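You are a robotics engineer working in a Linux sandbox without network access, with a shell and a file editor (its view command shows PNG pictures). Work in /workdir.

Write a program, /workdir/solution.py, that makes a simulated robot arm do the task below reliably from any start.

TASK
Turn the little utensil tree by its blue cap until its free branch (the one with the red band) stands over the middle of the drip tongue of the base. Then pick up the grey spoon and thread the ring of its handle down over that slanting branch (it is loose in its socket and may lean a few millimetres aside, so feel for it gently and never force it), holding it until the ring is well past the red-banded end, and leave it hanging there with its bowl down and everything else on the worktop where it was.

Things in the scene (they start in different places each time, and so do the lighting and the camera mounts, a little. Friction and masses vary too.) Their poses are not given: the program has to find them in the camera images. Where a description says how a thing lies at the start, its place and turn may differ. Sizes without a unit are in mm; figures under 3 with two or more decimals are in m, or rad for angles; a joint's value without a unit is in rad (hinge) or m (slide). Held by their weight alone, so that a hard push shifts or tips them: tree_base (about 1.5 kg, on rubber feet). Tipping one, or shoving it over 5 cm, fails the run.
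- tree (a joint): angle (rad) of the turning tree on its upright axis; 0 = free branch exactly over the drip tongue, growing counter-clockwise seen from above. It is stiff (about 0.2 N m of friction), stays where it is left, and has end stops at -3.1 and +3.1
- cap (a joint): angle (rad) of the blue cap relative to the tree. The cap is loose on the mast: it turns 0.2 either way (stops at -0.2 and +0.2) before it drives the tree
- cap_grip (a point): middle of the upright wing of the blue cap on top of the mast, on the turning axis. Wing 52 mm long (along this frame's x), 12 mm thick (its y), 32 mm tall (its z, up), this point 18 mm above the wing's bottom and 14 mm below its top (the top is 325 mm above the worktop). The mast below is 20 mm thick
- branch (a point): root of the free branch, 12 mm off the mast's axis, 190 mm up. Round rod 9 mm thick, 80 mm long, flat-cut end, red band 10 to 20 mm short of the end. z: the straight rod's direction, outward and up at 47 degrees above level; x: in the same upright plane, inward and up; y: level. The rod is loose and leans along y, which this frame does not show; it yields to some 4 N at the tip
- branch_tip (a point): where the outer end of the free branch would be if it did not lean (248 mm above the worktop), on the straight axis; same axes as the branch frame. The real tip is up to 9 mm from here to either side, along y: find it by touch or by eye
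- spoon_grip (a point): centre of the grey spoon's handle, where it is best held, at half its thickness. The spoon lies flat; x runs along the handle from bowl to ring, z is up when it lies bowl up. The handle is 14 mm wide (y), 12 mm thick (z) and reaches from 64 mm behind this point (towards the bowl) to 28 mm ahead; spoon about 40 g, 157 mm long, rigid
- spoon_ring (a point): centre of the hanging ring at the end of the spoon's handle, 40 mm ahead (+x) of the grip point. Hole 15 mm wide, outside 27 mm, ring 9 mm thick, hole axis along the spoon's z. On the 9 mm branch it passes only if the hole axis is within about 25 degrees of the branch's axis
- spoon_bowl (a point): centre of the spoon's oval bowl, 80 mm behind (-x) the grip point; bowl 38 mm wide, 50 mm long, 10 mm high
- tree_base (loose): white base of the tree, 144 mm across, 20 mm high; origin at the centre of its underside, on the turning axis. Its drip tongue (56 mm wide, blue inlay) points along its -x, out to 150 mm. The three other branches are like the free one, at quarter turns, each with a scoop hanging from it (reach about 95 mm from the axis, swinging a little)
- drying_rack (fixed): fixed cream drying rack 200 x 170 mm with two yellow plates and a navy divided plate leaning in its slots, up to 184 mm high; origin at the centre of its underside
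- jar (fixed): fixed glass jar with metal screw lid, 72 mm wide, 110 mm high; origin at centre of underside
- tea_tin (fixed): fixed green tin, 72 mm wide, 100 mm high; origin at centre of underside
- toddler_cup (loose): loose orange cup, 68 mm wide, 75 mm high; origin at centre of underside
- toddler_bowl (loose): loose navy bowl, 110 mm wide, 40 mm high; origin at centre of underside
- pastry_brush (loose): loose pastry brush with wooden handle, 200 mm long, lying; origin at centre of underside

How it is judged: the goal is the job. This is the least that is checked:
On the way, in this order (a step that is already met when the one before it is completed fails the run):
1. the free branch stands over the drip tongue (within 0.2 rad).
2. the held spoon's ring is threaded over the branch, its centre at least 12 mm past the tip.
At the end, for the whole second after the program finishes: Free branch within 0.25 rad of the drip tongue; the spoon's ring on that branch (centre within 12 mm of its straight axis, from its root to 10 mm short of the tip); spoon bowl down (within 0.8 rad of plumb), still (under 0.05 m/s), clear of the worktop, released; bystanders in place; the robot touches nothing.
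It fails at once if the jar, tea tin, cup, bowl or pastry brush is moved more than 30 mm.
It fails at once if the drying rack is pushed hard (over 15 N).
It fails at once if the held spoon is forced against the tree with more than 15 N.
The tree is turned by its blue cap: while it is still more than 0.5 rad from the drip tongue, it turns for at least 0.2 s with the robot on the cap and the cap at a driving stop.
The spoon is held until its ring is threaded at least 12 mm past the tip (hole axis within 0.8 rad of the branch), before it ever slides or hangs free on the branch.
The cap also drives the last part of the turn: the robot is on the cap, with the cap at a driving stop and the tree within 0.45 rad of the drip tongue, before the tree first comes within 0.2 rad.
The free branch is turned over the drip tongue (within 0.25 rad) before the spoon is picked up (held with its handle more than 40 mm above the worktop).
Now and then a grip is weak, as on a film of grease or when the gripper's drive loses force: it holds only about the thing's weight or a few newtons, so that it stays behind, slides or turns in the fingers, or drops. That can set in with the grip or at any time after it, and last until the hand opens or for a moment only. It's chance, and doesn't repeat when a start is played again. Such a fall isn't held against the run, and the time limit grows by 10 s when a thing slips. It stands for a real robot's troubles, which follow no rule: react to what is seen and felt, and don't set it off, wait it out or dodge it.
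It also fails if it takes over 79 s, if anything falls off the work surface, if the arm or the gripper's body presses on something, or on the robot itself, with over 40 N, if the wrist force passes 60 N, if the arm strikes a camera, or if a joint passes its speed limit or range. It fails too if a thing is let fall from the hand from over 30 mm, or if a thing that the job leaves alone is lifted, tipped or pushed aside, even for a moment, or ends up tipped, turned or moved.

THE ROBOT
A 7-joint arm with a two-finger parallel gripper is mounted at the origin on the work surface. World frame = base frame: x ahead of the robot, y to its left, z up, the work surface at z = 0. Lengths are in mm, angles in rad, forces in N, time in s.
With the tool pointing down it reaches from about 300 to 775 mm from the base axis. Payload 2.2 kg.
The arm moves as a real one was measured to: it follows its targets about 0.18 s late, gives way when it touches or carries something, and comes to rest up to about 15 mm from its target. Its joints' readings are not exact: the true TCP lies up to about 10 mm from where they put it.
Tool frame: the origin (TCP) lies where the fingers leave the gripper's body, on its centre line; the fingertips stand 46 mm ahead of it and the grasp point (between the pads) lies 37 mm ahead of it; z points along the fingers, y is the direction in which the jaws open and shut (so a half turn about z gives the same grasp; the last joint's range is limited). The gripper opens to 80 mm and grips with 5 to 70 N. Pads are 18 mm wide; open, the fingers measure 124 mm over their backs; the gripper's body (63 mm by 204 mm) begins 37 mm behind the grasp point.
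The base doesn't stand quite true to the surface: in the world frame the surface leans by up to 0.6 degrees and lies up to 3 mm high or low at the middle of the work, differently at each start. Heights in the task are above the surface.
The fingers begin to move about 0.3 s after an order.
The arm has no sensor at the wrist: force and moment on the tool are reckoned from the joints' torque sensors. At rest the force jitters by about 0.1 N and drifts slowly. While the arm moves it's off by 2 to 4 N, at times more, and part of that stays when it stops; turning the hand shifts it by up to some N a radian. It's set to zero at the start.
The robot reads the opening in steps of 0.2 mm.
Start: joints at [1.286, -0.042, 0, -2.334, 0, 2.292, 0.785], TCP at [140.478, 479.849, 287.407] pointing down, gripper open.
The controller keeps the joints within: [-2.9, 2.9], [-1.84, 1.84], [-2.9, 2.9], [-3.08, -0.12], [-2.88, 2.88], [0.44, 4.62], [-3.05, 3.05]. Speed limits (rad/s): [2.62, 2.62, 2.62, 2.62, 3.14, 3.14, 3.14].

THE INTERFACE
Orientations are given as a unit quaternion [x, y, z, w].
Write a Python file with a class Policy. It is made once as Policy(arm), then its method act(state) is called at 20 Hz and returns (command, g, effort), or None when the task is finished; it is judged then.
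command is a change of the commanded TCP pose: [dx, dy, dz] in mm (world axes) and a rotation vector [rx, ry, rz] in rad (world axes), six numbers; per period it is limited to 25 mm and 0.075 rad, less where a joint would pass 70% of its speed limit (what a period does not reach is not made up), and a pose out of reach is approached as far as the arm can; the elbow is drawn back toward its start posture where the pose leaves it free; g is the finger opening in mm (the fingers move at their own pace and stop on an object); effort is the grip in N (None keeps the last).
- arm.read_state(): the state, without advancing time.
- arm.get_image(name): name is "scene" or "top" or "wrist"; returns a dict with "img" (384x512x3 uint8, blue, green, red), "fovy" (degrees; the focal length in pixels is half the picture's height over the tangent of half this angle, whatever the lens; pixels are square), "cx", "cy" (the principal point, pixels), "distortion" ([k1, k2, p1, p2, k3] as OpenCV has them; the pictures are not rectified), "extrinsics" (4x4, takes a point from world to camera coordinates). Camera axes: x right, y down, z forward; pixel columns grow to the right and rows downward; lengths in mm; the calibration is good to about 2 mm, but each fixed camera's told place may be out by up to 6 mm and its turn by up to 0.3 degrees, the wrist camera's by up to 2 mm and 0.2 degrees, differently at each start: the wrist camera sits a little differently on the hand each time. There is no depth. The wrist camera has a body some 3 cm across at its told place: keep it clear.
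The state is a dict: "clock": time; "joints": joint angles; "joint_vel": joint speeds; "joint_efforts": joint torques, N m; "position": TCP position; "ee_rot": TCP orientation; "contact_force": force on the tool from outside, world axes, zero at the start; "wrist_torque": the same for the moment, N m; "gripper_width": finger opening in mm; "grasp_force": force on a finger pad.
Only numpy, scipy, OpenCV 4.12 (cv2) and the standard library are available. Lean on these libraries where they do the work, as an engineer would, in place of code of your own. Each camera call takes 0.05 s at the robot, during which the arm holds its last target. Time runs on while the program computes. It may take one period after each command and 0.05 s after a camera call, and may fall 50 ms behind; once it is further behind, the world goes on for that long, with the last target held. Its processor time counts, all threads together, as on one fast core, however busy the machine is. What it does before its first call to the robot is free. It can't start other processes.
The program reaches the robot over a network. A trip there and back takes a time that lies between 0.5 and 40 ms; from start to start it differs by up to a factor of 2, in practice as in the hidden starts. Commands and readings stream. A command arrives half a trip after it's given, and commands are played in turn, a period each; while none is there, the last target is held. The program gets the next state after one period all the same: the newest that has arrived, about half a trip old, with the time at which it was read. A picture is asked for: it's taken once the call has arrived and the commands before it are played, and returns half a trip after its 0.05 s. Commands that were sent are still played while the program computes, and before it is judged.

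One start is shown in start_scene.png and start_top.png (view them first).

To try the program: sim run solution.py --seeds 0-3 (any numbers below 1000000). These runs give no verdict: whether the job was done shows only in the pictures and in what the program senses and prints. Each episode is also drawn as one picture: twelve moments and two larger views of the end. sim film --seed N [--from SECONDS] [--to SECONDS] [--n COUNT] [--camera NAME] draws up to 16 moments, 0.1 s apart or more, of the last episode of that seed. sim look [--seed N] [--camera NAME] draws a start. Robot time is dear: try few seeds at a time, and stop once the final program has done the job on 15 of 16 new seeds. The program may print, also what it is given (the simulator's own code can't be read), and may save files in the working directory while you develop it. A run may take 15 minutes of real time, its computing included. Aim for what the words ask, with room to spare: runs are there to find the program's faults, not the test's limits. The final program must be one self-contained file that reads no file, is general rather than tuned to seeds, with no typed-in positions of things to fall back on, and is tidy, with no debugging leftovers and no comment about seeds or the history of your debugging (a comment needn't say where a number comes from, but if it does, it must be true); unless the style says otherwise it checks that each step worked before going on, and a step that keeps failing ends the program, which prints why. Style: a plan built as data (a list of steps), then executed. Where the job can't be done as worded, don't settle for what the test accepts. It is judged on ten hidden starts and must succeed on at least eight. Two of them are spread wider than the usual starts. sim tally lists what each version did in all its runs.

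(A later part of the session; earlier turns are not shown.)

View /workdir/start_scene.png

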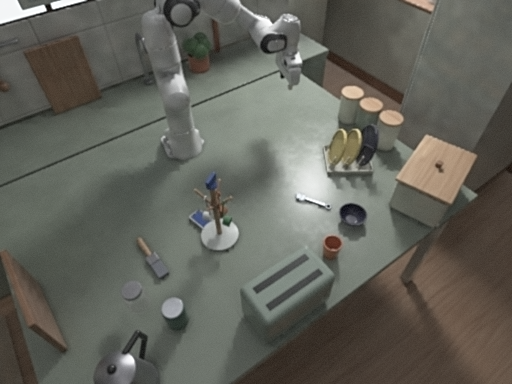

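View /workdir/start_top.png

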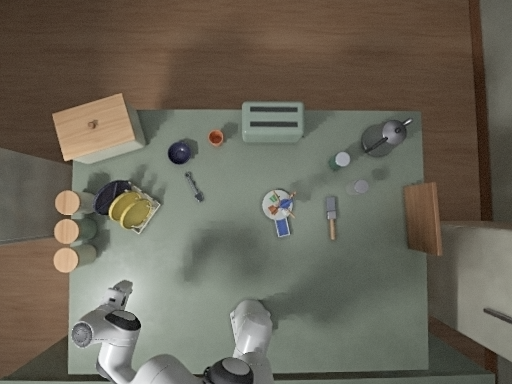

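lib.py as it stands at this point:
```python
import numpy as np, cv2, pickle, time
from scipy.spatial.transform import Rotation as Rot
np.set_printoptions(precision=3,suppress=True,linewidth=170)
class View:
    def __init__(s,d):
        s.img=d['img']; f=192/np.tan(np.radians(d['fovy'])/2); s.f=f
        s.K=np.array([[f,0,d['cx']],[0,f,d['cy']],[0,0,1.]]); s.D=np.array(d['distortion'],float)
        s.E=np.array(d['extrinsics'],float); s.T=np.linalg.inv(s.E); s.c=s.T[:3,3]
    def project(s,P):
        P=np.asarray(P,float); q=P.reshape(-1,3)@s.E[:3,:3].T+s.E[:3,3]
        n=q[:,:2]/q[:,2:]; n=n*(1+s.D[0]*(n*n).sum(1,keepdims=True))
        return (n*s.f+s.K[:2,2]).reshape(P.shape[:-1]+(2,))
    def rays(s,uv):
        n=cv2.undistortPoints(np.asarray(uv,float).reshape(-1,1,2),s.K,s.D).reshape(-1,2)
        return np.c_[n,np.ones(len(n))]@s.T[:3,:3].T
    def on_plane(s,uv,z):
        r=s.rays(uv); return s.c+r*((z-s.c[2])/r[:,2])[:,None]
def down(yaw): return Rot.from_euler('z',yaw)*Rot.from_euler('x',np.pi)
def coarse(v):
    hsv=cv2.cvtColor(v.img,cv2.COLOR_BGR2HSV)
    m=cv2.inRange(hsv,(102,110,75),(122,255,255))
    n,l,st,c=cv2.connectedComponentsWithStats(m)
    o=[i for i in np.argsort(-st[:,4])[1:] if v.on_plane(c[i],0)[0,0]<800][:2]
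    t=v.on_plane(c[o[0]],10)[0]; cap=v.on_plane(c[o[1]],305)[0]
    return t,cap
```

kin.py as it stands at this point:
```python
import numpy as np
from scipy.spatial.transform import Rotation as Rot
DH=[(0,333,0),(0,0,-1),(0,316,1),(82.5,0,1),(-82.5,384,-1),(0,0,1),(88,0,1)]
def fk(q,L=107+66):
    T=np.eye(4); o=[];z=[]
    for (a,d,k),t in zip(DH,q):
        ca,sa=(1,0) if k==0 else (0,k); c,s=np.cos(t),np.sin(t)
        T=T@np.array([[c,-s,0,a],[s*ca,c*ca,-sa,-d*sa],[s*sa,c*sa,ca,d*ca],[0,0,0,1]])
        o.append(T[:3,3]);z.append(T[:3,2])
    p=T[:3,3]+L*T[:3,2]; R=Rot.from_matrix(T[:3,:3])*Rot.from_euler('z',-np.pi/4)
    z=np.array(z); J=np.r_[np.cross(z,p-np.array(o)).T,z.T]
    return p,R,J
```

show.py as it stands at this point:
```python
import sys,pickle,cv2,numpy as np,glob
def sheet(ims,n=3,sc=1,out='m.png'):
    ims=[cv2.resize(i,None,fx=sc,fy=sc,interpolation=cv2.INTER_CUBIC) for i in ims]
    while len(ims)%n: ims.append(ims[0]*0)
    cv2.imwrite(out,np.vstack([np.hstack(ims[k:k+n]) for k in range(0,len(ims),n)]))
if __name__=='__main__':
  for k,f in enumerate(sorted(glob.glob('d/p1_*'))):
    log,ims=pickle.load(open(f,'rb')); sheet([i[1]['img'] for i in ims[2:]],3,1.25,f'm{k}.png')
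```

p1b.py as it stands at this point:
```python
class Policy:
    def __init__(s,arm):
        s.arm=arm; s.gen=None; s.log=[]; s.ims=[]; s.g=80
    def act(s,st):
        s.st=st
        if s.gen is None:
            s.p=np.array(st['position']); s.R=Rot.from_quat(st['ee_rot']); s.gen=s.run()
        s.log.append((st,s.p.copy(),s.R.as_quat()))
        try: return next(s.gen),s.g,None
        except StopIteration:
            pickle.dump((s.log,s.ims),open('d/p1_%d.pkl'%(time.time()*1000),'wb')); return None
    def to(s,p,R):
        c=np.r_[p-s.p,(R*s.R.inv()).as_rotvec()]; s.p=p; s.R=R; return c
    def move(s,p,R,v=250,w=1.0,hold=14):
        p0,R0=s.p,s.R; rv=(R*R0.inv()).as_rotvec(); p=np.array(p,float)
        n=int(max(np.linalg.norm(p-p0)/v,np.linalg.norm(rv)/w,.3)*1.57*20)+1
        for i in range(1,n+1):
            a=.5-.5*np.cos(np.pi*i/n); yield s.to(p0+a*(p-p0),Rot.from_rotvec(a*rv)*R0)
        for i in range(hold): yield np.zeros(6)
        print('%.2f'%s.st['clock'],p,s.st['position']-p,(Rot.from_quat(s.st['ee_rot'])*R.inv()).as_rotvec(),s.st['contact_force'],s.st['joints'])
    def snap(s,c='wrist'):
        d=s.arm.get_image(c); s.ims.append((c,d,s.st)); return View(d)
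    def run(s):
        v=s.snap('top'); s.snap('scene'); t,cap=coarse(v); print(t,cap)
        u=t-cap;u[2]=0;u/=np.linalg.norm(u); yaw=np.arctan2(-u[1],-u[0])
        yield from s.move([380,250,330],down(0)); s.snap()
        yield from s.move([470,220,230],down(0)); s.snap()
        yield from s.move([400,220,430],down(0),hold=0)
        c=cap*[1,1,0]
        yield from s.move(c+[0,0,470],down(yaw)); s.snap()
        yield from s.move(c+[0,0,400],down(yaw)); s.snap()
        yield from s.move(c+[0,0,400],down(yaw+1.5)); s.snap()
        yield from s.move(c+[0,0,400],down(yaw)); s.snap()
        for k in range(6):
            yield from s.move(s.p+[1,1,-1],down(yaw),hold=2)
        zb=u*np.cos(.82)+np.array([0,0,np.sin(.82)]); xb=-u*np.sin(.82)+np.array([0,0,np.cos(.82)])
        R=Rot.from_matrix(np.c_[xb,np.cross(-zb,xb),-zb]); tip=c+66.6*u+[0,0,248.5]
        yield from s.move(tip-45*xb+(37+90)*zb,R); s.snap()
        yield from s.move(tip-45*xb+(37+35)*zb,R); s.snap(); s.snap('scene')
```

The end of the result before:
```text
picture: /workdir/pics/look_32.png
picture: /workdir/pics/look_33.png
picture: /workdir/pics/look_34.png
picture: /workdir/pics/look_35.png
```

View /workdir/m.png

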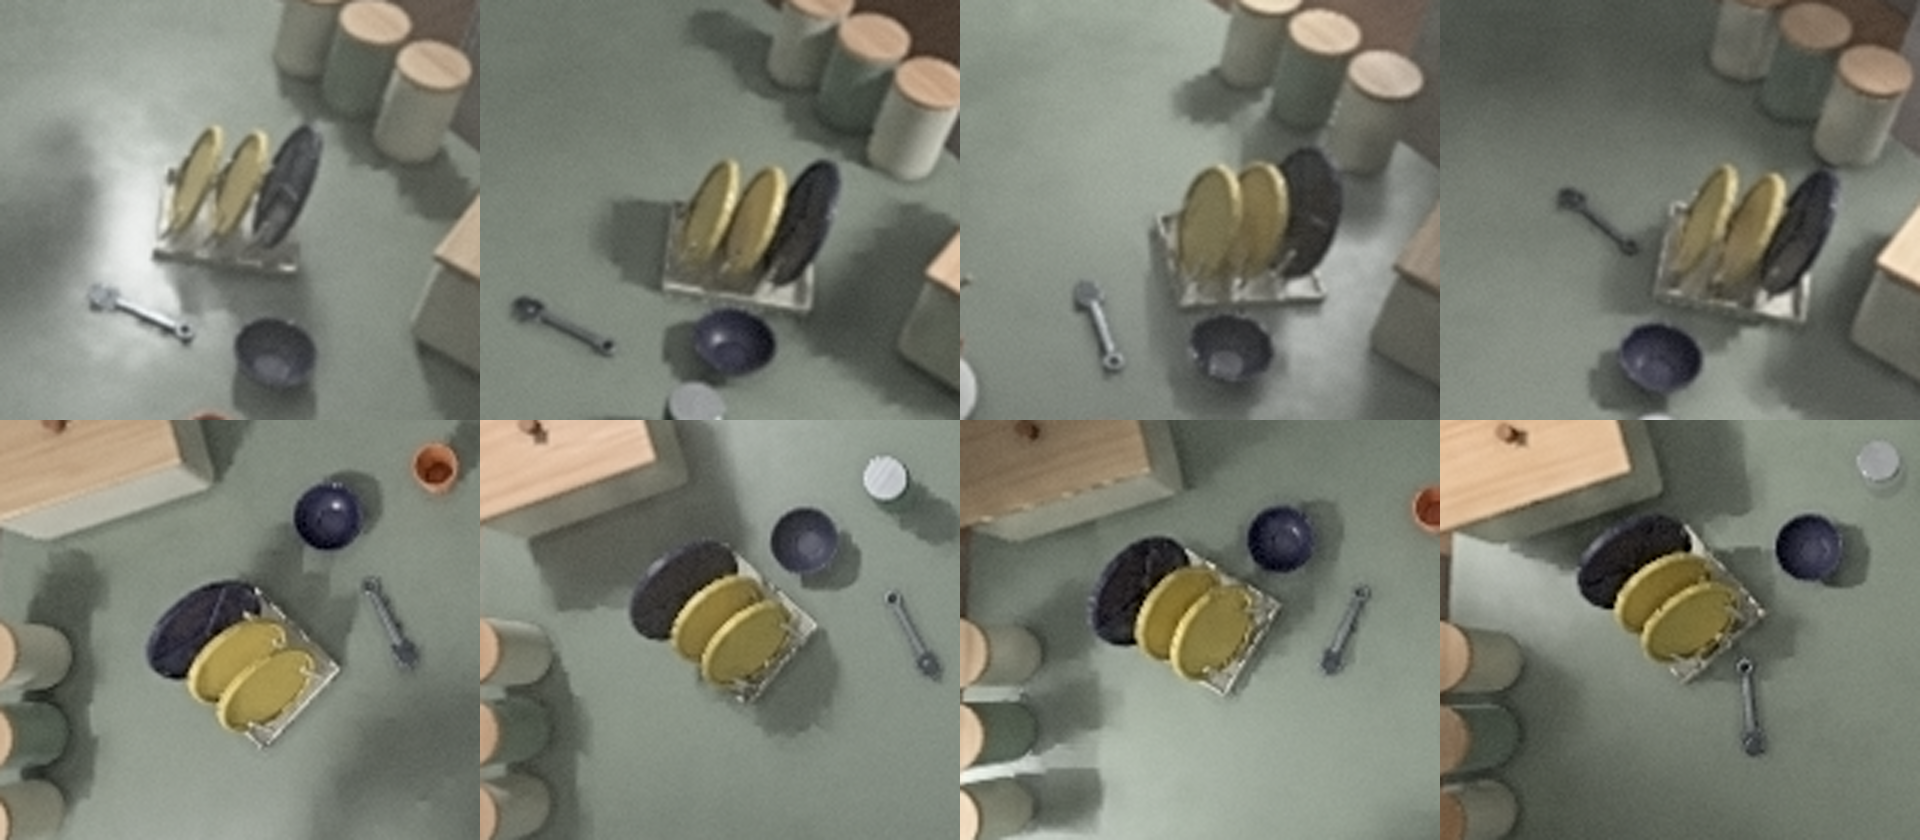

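```bash
cd /workdir; (for s in $(seq 30 99); do sim look --seed $s --camera top | sed "s/.*: //" | xargs -I{} cp {} d/top_$s.png; done) ; for s in 0 1 2 3 4 5; do cp pics/look_$((s+1)).png d/top_$s.png; done; for s in $(seq 6 29); do cp pics/look_$((s+2)).png d/top_$s.png; done
cat > a2.py <<'E'
from lib import *; from kin import *; import glob
for f in sorted(glob.glob('d/p1_*')):
  log,ims=pickle.load(open(f,'rb'))
  for i in range(0,len(log),8):
    st,pc,qc=log[i]; q=st['joints']; p,R,J=fk(q)
    J=J.copy();J[:3]/=1000
    n=np.linalg.svd(J)[2][-1]; n*=np.sign(n[2])
    v=(log[min(i+2,len(log)-1)][0]['joints']-log[max(i-2,0)][0]['joints'])/.2
    q0=np.array([1.286,-.042,0,-2.334,0,2.292,.785])
    print('%.2f'%st['clock'],q,n,'%.3f %.3f %.3f'%(n@v,-q[2]*n[2],n@(q0-q)))
  break
E
python3 a2.py
```

```text
0.00 [ 1.286 -0.039  0.    -2.335  0.     2.292  0.785] [-0.707 -0.     0.705  0.     0.037 -0.    -0.027] 0.000 -0.000 -0.000
0.51 [ 1.283 -0.039 -0.009 -2.337 -0.     2.292  0.793] [-0.707  0.     0.705 -0.     0.037  0.    -0.027] -0.014 0.006 0.004
0.91 [ 1.22  -0.082 -0.054 -2.382 -0.     2.292  0.893] [-0.706  0.003  0.702 -0.     0.077  0.    -0.057] 0.048 0.038 -0.003
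1.31 [ 1.095 -0.176 -0.117 -2.447 -0.015  2.267  1.06 ] [-0.696  0.014  0.689 -0.     0.158  0.002 -0.12 ] 0.077 0.080 -0.015
1.71 [ 0.945 -0.226 -0.174 -2.462 -0.038  2.237  1.228] [-0.691  0.027  0.679 -0.001  0.197  0.006 -0.151] 0.103 0.118 -0.038
2.11 [ 0.828 -0.236 -0.201 -2.456 -0.044  2.227  1.345] [-0.69   0.032  0.676 -0.002  0.203  0.007 -0.156] 0.104 0.136 -0.077
2.51 [ 0.785 -0.236 -0.201 -2.445 -0.044  2.218  1.381] [-0.691  0.032  0.675 -0.002  0.202  0.007 -0.155] 0.042 0.136 -0.102
2.91 [ 0.763 -0.236 -0.177 -2.445 -0.044  2.218  1.383] [-0.691  0.029  0.676 -0.002  0.201  0.007 -0.155] 0.103 0.120 -0.135
3.36 [ 0.735 -0.228 -0.162 -2.445 -0.044  2.221  1.383] [-0.692  0.025  0.678 -0.002  0.195  0.006 -0.15 ] 0.094 0.110 -0.168
3.76 [ 0.665 -0.043 -0.18  -2.407 -0.025  2.367  1.297] [-0.706  0.005  0.706 -0.     0.044  0.001 -0.032] 0.111 0.127 -0.294
4.16 [ 0.624  0.105 -0.183 -2.336  0.001  2.425  1.238] [-0.701 -0.014  0.699 -0.    -0.114  0.     0.082] 0.021 0.128 -0.371
4.56 [ 0.607  0.106 -0.165 -2.331  0.001  2.425  1.237] [-0.701 -0.012  0.699 -0.    -0.114  0.     0.082] 0.094 0.115 -0.395
5.01 [ 0.589  0.101 -0.145 -2.328  0.001  2.424  1.238] [-0.701 -0.01   0.7   -0.    -0.108  0.     0.078] 0.055 0.101 -0.421
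5.41 [ 0.582 -0.05  -0.119 -2.323  0.001  2.267  1.238] [-0.708  0.004  0.704  0.     0.046 -0.    -0.034] 0.064 0.084 -0.399
5.81 [ 0.579 -0.249 -0.083 -2.288 -0.002  2.039  1.266] [-0.708  0.015  0.665 -0.     0.184  0.    -0.147] 0.042 0.056 -0.371
6.21 [ 0.572 -0.316 -0.064 -2.258 -0.002  1.949  1.279] [-0.712  0.014  0.643 -0.     0.217  0.    -0.179] 0.034 0.041 -0.374
6.61 [ 0.523 -0.315 -0.073 -2.247 -0.013  1.945  1.279] [-0.713  0.016  0.643 -0.001  0.216  0.003 -0.179] 0.050 0.047 -0.401
7.01 [ 0.438 -0.258 -0.137 -2.163 -0.025  1.925  1.255] [-0.719  0.025  0.654 -0.001  0.182  0.004 -0.147] 0.082 0.089 -0.439
7.41 [ 0.336 -0.127 -0.205 -1.996 -0.025  1.889  1.205] [-0.721  0.019  0.682 -0.001  0.094  0.002 -0.072] 0.101 0.140 -0.510
7.81 [ 0.24   0.027 -0.24  -1.795 -0.009  1.835  1.173] [-0.702 -0.005  0.712  0.    -0.02  -0.     0.014] 0.127 0.171 -0.569
8.21 [ 0.18   0.126 -0.242 -1.662  0.012  1.793  1.161] [-0.677 -0.021  0.727 -0.    -0.096  0.001  0.064] 0.054 0.176 -0.592
8.61 [ 0.155  0.136 -0.217 -1.644  0.012  1.786  1.161] [-0.674 -0.02   0.728 -0.    -0.104  0.001  0.069] 0.101 0.158 -0.624
9.07 [ 0.127  0.137 -0.188 -1.644  0.012  1.786  1.161] [-0.674 -0.018  0.728 -0.    -0.104  0.001  0.069] 0.072 0.137 -0.664
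9.47 [ 0.105  0.174 -0.164 -1.739  0.012  1.899  1.161] [-0.669 -0.019  0.725 -0.    -0.134  0.001  0.089] 0.075 0.119 -0.698
9.87 [ 0.086  0.182 -0.144 -1.757  0.012  1.919  1.161] [-0.668 -0.018  0.724 -0.    -0.14   0.001  0.094] 0.064 0.104 -0.726
10.32 [ 0.069  0.182 -0.126 -1.757  0.013  1.919  1.161] [-0.669 -0.015  0.724 -0.    -0.14   0.001  0.094] 0.049 0.091 -0.752
10.72 [ 0.049  0.182 -0.105 -1.757  0.012  1.92   1.059] [-0.669 -0.013  0.724 -0.    -0.139  0.001  0.093] 0.040 0.076 -0.772
11.12 [ 0.022  0.181 -0.077 -1.757  0.012  1.92   0.783] [-0.669 -0.009  0.724 -0.    -0.138  0.001  0.093] 0.023 0.056 -0.785
11.52 [-0.006  0.181 -0.047 -1.757  0.012  1.92   0.411] [-0.669 -0.006  0.724 -0.    -0.138  0.001  0.092] 0.007 0.034 -0.792
11.92 [-0.03   0.181 -0.022 -1.757  0.013  1.92   0.043] [-0.669 -0.003  0.724 -0.    -0.138  0.001  0.092] -0.004 0.016 -0.793
12.32 [-0.044  0.181 -0.006 -1.757  0.012  1.92  -0.222] [-0.669 -0.001  0.724 -0.    -0.138  0.001  0.092] -0.010 0.005 -0.790
12.72 [-0.048  0.181 -0.002 -1.757  0.012  1.92  -0.317] [-0.669 -0.     0.724 -0.    -0.138  0.001  0.092] -0.004 0.002 -0.787
13.12 [-0.048  0.181 -0.002 -1.757  0.013  1.92  -0.321] [-0.669 -0.     0.724 -0.    -0.138  0.001  0.092] -0.000 0.002 -0.787
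13.57 [-0.048  0.181 -0.002 -1.757  0.012  1.92  -0.321] [-0.669 -0.     0.724 -0.    -0.138  0.001  0.092] 0.005 0.002 -0.787
13.97 [-0.049  0.181 -0.002 -1.757  0.013  1.92  -0.193] [-0.669 -0.     0.724 -0.    -0.138  0.001  0.092] 0.055 0.002 -0.799
14.37 [-0.047  0.181 -0.007 -1.757  0.012  1.92   0.113] [-0.669 -0.001  0.724 -0.    -0.138  0.001  0.092] 0.042 0.005 -0.823
14.77 [-0.03   0.181 -0.025 -1.757  0.012  1.921  0.495] [-0.669 -0.003  0.724 -0.    -0.138  0.001  0.092] 0.026 0.018 -0.833
15.17 [-0.016  0.181 -0.04  -1.757  0.012  1.921  0.847] [-0.669 -0.005  0.724 -0.    -0.138  0.001  0.092] 0.032 0.029 -0.845
15.57 [-0.01   0.181 -0.046 -1.757  0.012  1.921  1.074] [-0.669 -0.006  0.724 -0.    -0.138  0.001  0.092] 0.030 0.033 -0.858
15.97 [-0.01   0.181 -0.046 -1.757  0.012  1.921  1.131] [-0.669 -0.006  0.724 -0.    -0.138  0.001  0.092] 0.002 0.033 -0.863
16.37 [-0.01   0.181 -0.046 -1.757  0.012  1.921  1.133] [-0.669 -0.006  0.724 -0.    -0.138  0.001  0.092] 0.000 0.033 -0.863
16.82 [-0.01   0.181 -0.046 -1.757  0.012  1.921  1.134] [-0.669 -0.006  0.724 -0.    -0.138  0.001  0.092] 0.000 0.033 -0.863
17.23 [-0.01   0.181 -0.046 -1.757  0.012  1.921  1.134] [-0.669 -0.006  0.724 -0.    -0.138  0.001  0.092] 0.003 0.033 -0.863
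17.62 [-0.01   0.181 -0.043 -1.757  0.012  1.921  1.137] [-0.669 -0.005  0.724 -0.    -0.138  0.001  0.092] 0.004 0.031 -0.865
18.02 [-0.01   0.181 -0.041 -1.757  0.012  1.922  1.138] [-0.669 -0.005  0.724 -0.    -0.138  0.001  0.092] 0.005 0.030 -0.867
18.43 [-0.01   0.181 -0.04  -1.757  0.012  1.922  1.14 ] [-0.669 -0.005  0.724 -0.    -0.138  0.001  0.092] 0.002 0.029 -0.868
18.82 [-0.011  0.181 -0.037 -1.757  0.012  1.923  1.142] [-0.669 -0.005  0.724 -0.    -0.138  0.001  0.092] 0.007 0.027 -0.871
19.23 [-0.012  0.181 -0.035 -1.757  0.012  1.923  1.143] [-0.669 -0.004  0.724 -0.    -0.138  0.001  0.092] 0.007 0.025 -0.874
19.62 [-0.013  0.181 -0.032 -1.757  0.012  1.924  1.144] [-0.669 -0.004  0.724 -0.    -0.138  0.001  0.092] 0.006 0.023 -0.876
20.02 [-0.014  0.182 -0.03  -1.757  0.012  1.925  1.146] [-0.669 -0.004  0.724 -0.    -0.139  0.001  0.093] 0.004 0.022 -0.878
20.43 [-0.014  0.164 -0.021 -1.817 -0.009  2.023  1.168] [-0.675 -0.002  0.72   0.    -0.133 -0.001  0.088] 0.097 0.015 -0.898
20.82 [ 0.001 -0.054  0.025 -2.257 -0.261  2.487  1.415] [-0.708 -0.002  0.703 -0.003  0.061  0.009 -0.042] 0.083 -0.017 -0.886
21.23 [-0.21  -0.272  0.242 -2.642 -0.913  2.867  2.069] [-0.637 -0.055  0.64  -0.046  0.33   0.135 -0.229] 0.235 -0.155 -0.618
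21.62 [-0.349 -0.353  0.381 -2.717 -1.128  2.927  2.31 ] [-0.62  -0.103  0.61  -0.056  0.361  0.202 -0.242] 0.036 -0.233 -0.650
22.02 [-0.351 -0.354  0.382 -2.717 -1.128  2.927  2.31 ] [-0.619 -0.103  0.61  -0.056  0.361  0.202 -0.243] 0.000 -0.233 -0.651
22.48 [-0.435 -0.33   0.44  -2.7   -1.328  2.937  2.484] [-0.67  -0.113  0.64  -0.035  0.247  0.218 -0.14 ] -0.058 -0.281 -1.054
22.88 [-0.481 -0.17   0.45  -2.6   -1.539  2.934  2.655] [-0.71  -0.059  0.688 -0.002  0.069  0.12  -0.01 ] -0.100 -0.310 -1.525
23.27 [-0.429 -0.162  0.401 -2.595 -1.544  2.926  2.655] [-0.71  -0.049  0.69  -0.002  0.063  0.112 -0.008] -0.097 -0.277 -1.462
```

```bash
cd /workdir; cat > a3.py <<'E'
from lib import *; from kin import *; import glob,sys
from scipy.optimize import least_squares
def qcmd(log,k=0.05):
    q=np.array([1.286,-.042,0,-2.334,0,2.292,.785]); p0=fk(q)[0]-log[0][1]; R0=fk(q)[1]*Rot.from_quat(log[0][2]).inv(); out=[]
    for st,pc,qc in log:
        for it in range(3):
            p,R,J=fk(q); J[:3]/=1000; Ji=np.linalg.pinv(J)
            dq=Ji@np.r_[(pc+p0-p)/1000,(R0*Rot.from_quat(qc)*R.inv()).as_rotvec()]
            if it==0: dq+=(np.eye(7)-Ji@J)[:,2]*(-q[2])*k
            q=q+dq
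        out.append(q)
    return np.array(out)
if __name__=='__main__':
  L=[pickle.load(open(f,'rb'))[0] for f in sorted(glob.glob('d/p1_*'))]
  for k in (.04,.05,.06,.08,.1):
    print(k,[ (qcmd(l,k)-np.array([s[0]['joints'] for s in l]))[:200,2].std() for l in L])
  l=L[1]; C=qcmd(l); Q=np.array([s[0]['joints'] for s in l]); V=np.array([s[0]['joint_vel'] for s in l])
  im=np.full((1400,1500,3),255,np.uint8)
  for j in range(7):
    e=(C-Q)[:,j]-.17*V[:,j]
    cv2.line(im,(0,100+200*j),(1500,100+200*j),(0,0,0))
    for y,c in ((e*2000,(255,0,0)),(np.clip(V[:,j]*500,-90,90),(0,0,255))):
        cv2.polylines(im,[np.c_[np.arange(len(y))*3,100+200*j-y].astype(np.int32)],False,c)
  cv2.imwrite('m.png',im)
E
python3 a3.py
```

View /workdir/m.png

```text
0.04 [np.float64(0.024814861523114722), np.float64(0.027896815293624484)]
0.05 [np.float64(0.03227132288431067), np.float64(0.036562930327993924)]
0.06 [np.float64(0.03826939917408385), np.float64(0.045261248587730174)]
0.08 [np.float64(0.04651188380163371), np.float64(0.05879815531144101)]
0.1 [np.float64(0.05173879303570656), np.float64(0.0682356784721057)]
```

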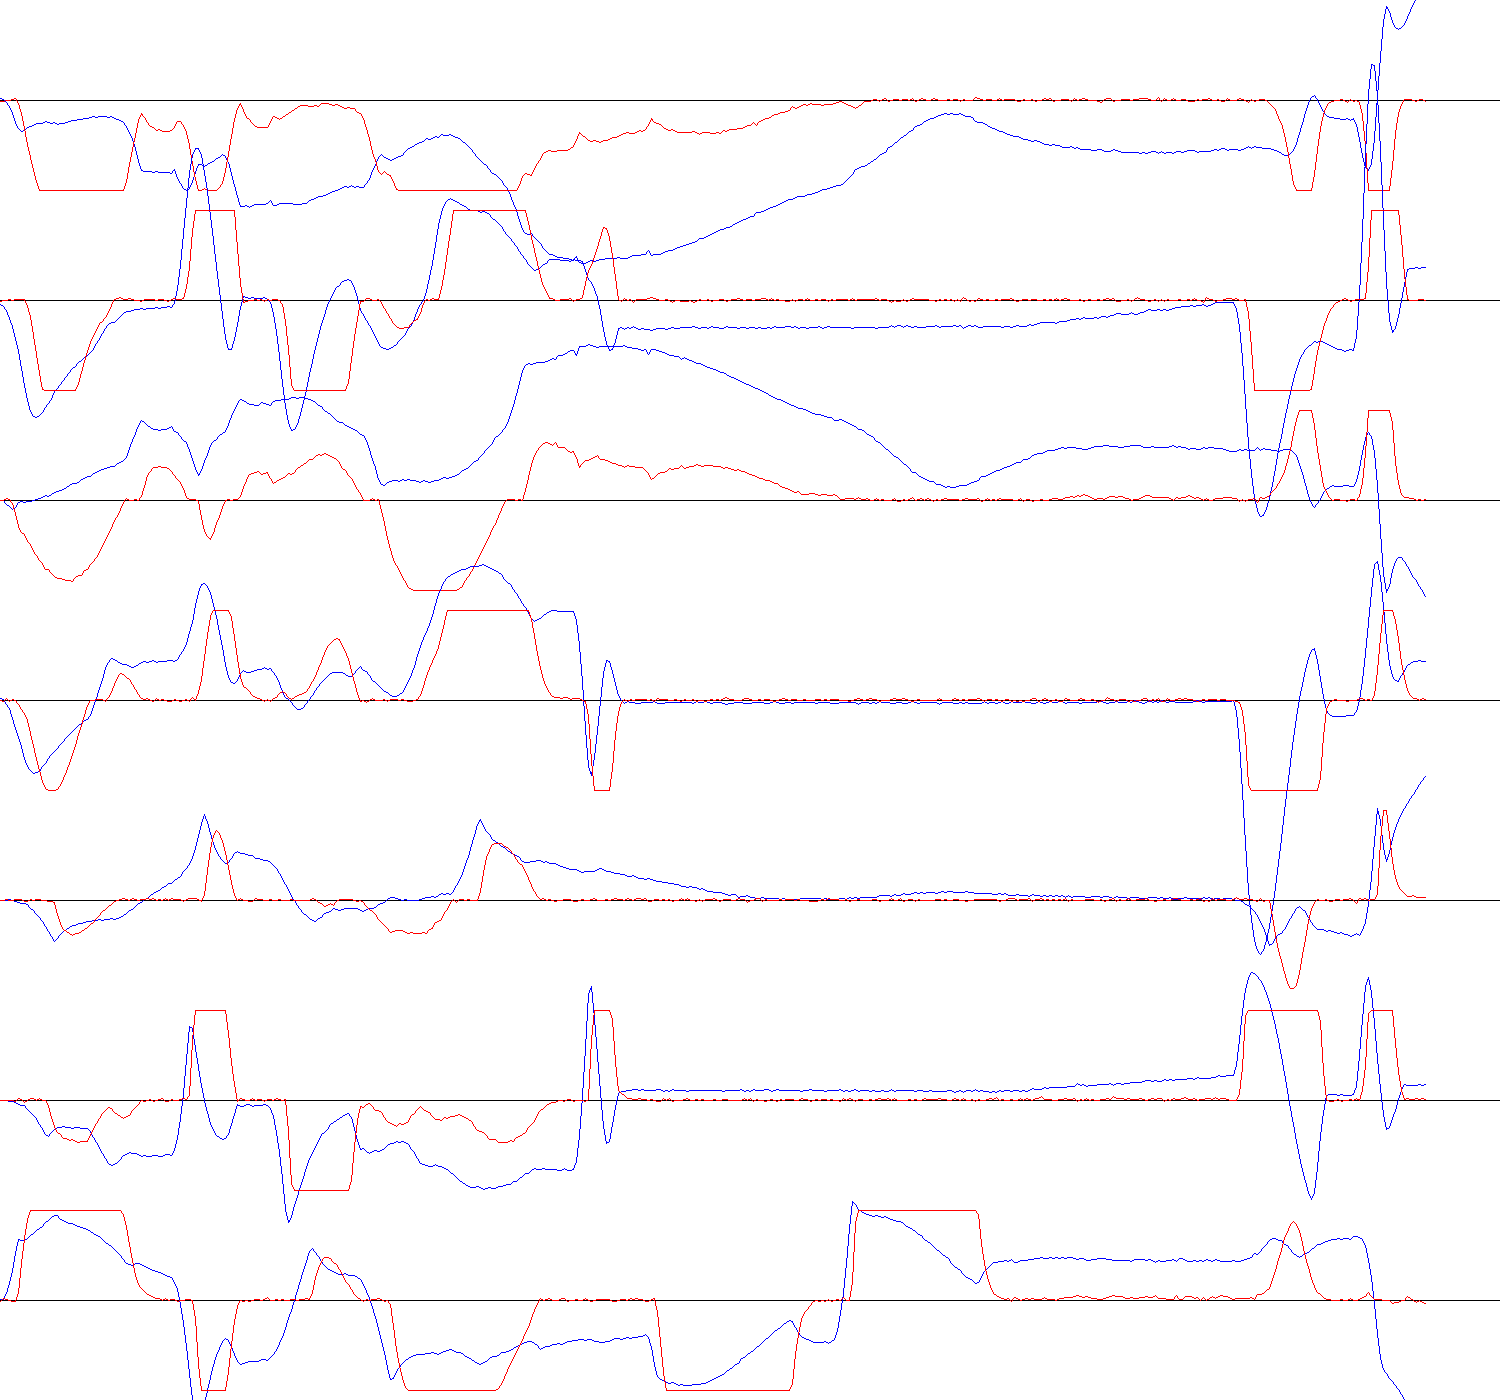

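```bash
cd /workdir; python3 - <<'E'
s=open('p1b.py').read()
s=s[:s.index('    def run(s):')].replace('p1_','p2_')+'''    def run(s):
        v=s.snap('top'); s.snap('scene')
        yield from s.move([450,250,330],down(0),hold=6); s.snap()
        yield from s.move([560,330,330],down(0),hold=6); s.snap()
        yield from s.move([520,260,260],down(1.4),hold=6); s.snap()
        yield from s.move([480,130,220],down(1.4)*Rot.from_euler('y',.7),hold=6); s.snap()
        yield from s.move([450,150,260],down(.3)*Rot.from_euler('y',.35),hold=50); s.snap()
        s.ims.append(('mark',len(s.log),None))
        p0,R0=s.p,s.R
        q=s.st['joints']; J=fk(q)[2]
        for j,A in ((0,.025),(1,.03),(3,.035),(4,.06),(5,.06),(6,.06)):
            for a in np.r_[np.linspace(0,1,12),np.linspace(1,-1,36),np.linspace(-1,1,36),np.linspace(1,0,12)]:
                d=J[:,j]*A*a
                yield s.to(p0+d[:3],Rot.from_rotvec(d[3:])*R0)
'''
open('p2.py','w').write(open('lib.py').read()+open('kin.py').read()+s)
E
sim run p2.py --seeds 18
cat > a4.py <<'E'
from lib import *; from kin import *; import glob; from show import sheet
log,ims=pickle.load(open(glob.glob('d/p2_*')[0],'rb'))
sheet([i[1]['img'] for i in ims[2:6]],2,1.8,'m1.png')
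n=ims[-1][1]; l=log[n:]; E=[]
for st,pc,qc in l:
    J=fk(st['joints'])[2]; e=np.r_[pc-st['position'],(Rot.from_quat(qc)*Rot.from_quat(st['ee_rot']).inv()).as_rotvec()]
    x=np.linalg.solve(J[:,[0,1,3,4,5,6]],e); E.append(x)
E=np.array(E); Q=np.array([s[0]['joints'] for s in l]); print(Q[0]);Q-=Q[0]; Q[:,0]+=Q[:,2]; Q=Q[:,[0,1,3,4,5,6]]
im=np.full((1500,1800,3),255,np.uint8)
for j in range(6):
    for g in range(-4,5): cv2.line(im,(0,125+250*j+g*30),(1800,125+250*j+g*30),(0,0,0) if g==0 else (220,220,220))
    for y,c in ((E[:,j]*3000,(255,0,0)),(Q[:,j]*3000,(0,0,255))):
        cv2.polylines(im,[np.c_[np.arange(len(y))*3,125+250*j-y].astype(np.int32)],False,c)
cv2.imwrite('m.png',im)
E
python3 a4.py
```

View /workdir/m.png

View /workdir/m1.png

```text
seed 18: ran (42.68 s)
  peaks (forces smoothed over 0.04 s; joint_speed as a share of its limit): {'wrist_N': 1.11, 'joint_speed': 0.71}
  printed:
    2.86 [450. 250. 330.] [-4.086 -3.261 -3.902] [ 0.006 -0.01   0.022] [0.868 1.628 0.417] [ 0.749 -0.075 -0.241 -2.264 -0.021  2.203  1.284]
    4.11 [560. 330. 330.] [-3.908 -2.471 -7.107] [-0.014 -0.017  0.012] [1.302 0.254 0.053] [ 0.668  0.329 -0.148 -1.743  0.031  2.075  1.286]
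    6.67 [520. 260. 260.] [ 2.925  4.526 -5.453] [ 0.002  0.021 -0.025] [ 0.864 -0.426  0.702] [ 0.454  0.247  0.013 -2.04   0.01   2.27  -0.13 ]
    8.12 [480. 130. 220.] [ 4.738 -0.823 -7.384] [-0.016  0.018 -0.006] [-0.148  0.845  1.407] [ 0.134  0.101  0.04  -2.412  1.113  2.421 -1.335]
    12.53 [450. 150. 260.] [ 4.961  1.197 -4.86 ] [ 0.006 -0.005  0.02 ] [1.972 2.375 0.563] [ 0.194 -0.101  0.135 -2.637  0.057  2.893  0.745]
seed 18 drawn, picture: /workdir/pics/film_5_18.png
1 run
[ 0.198 -0.101  0.131 -2.637  0.055  2.893  0.746]
```

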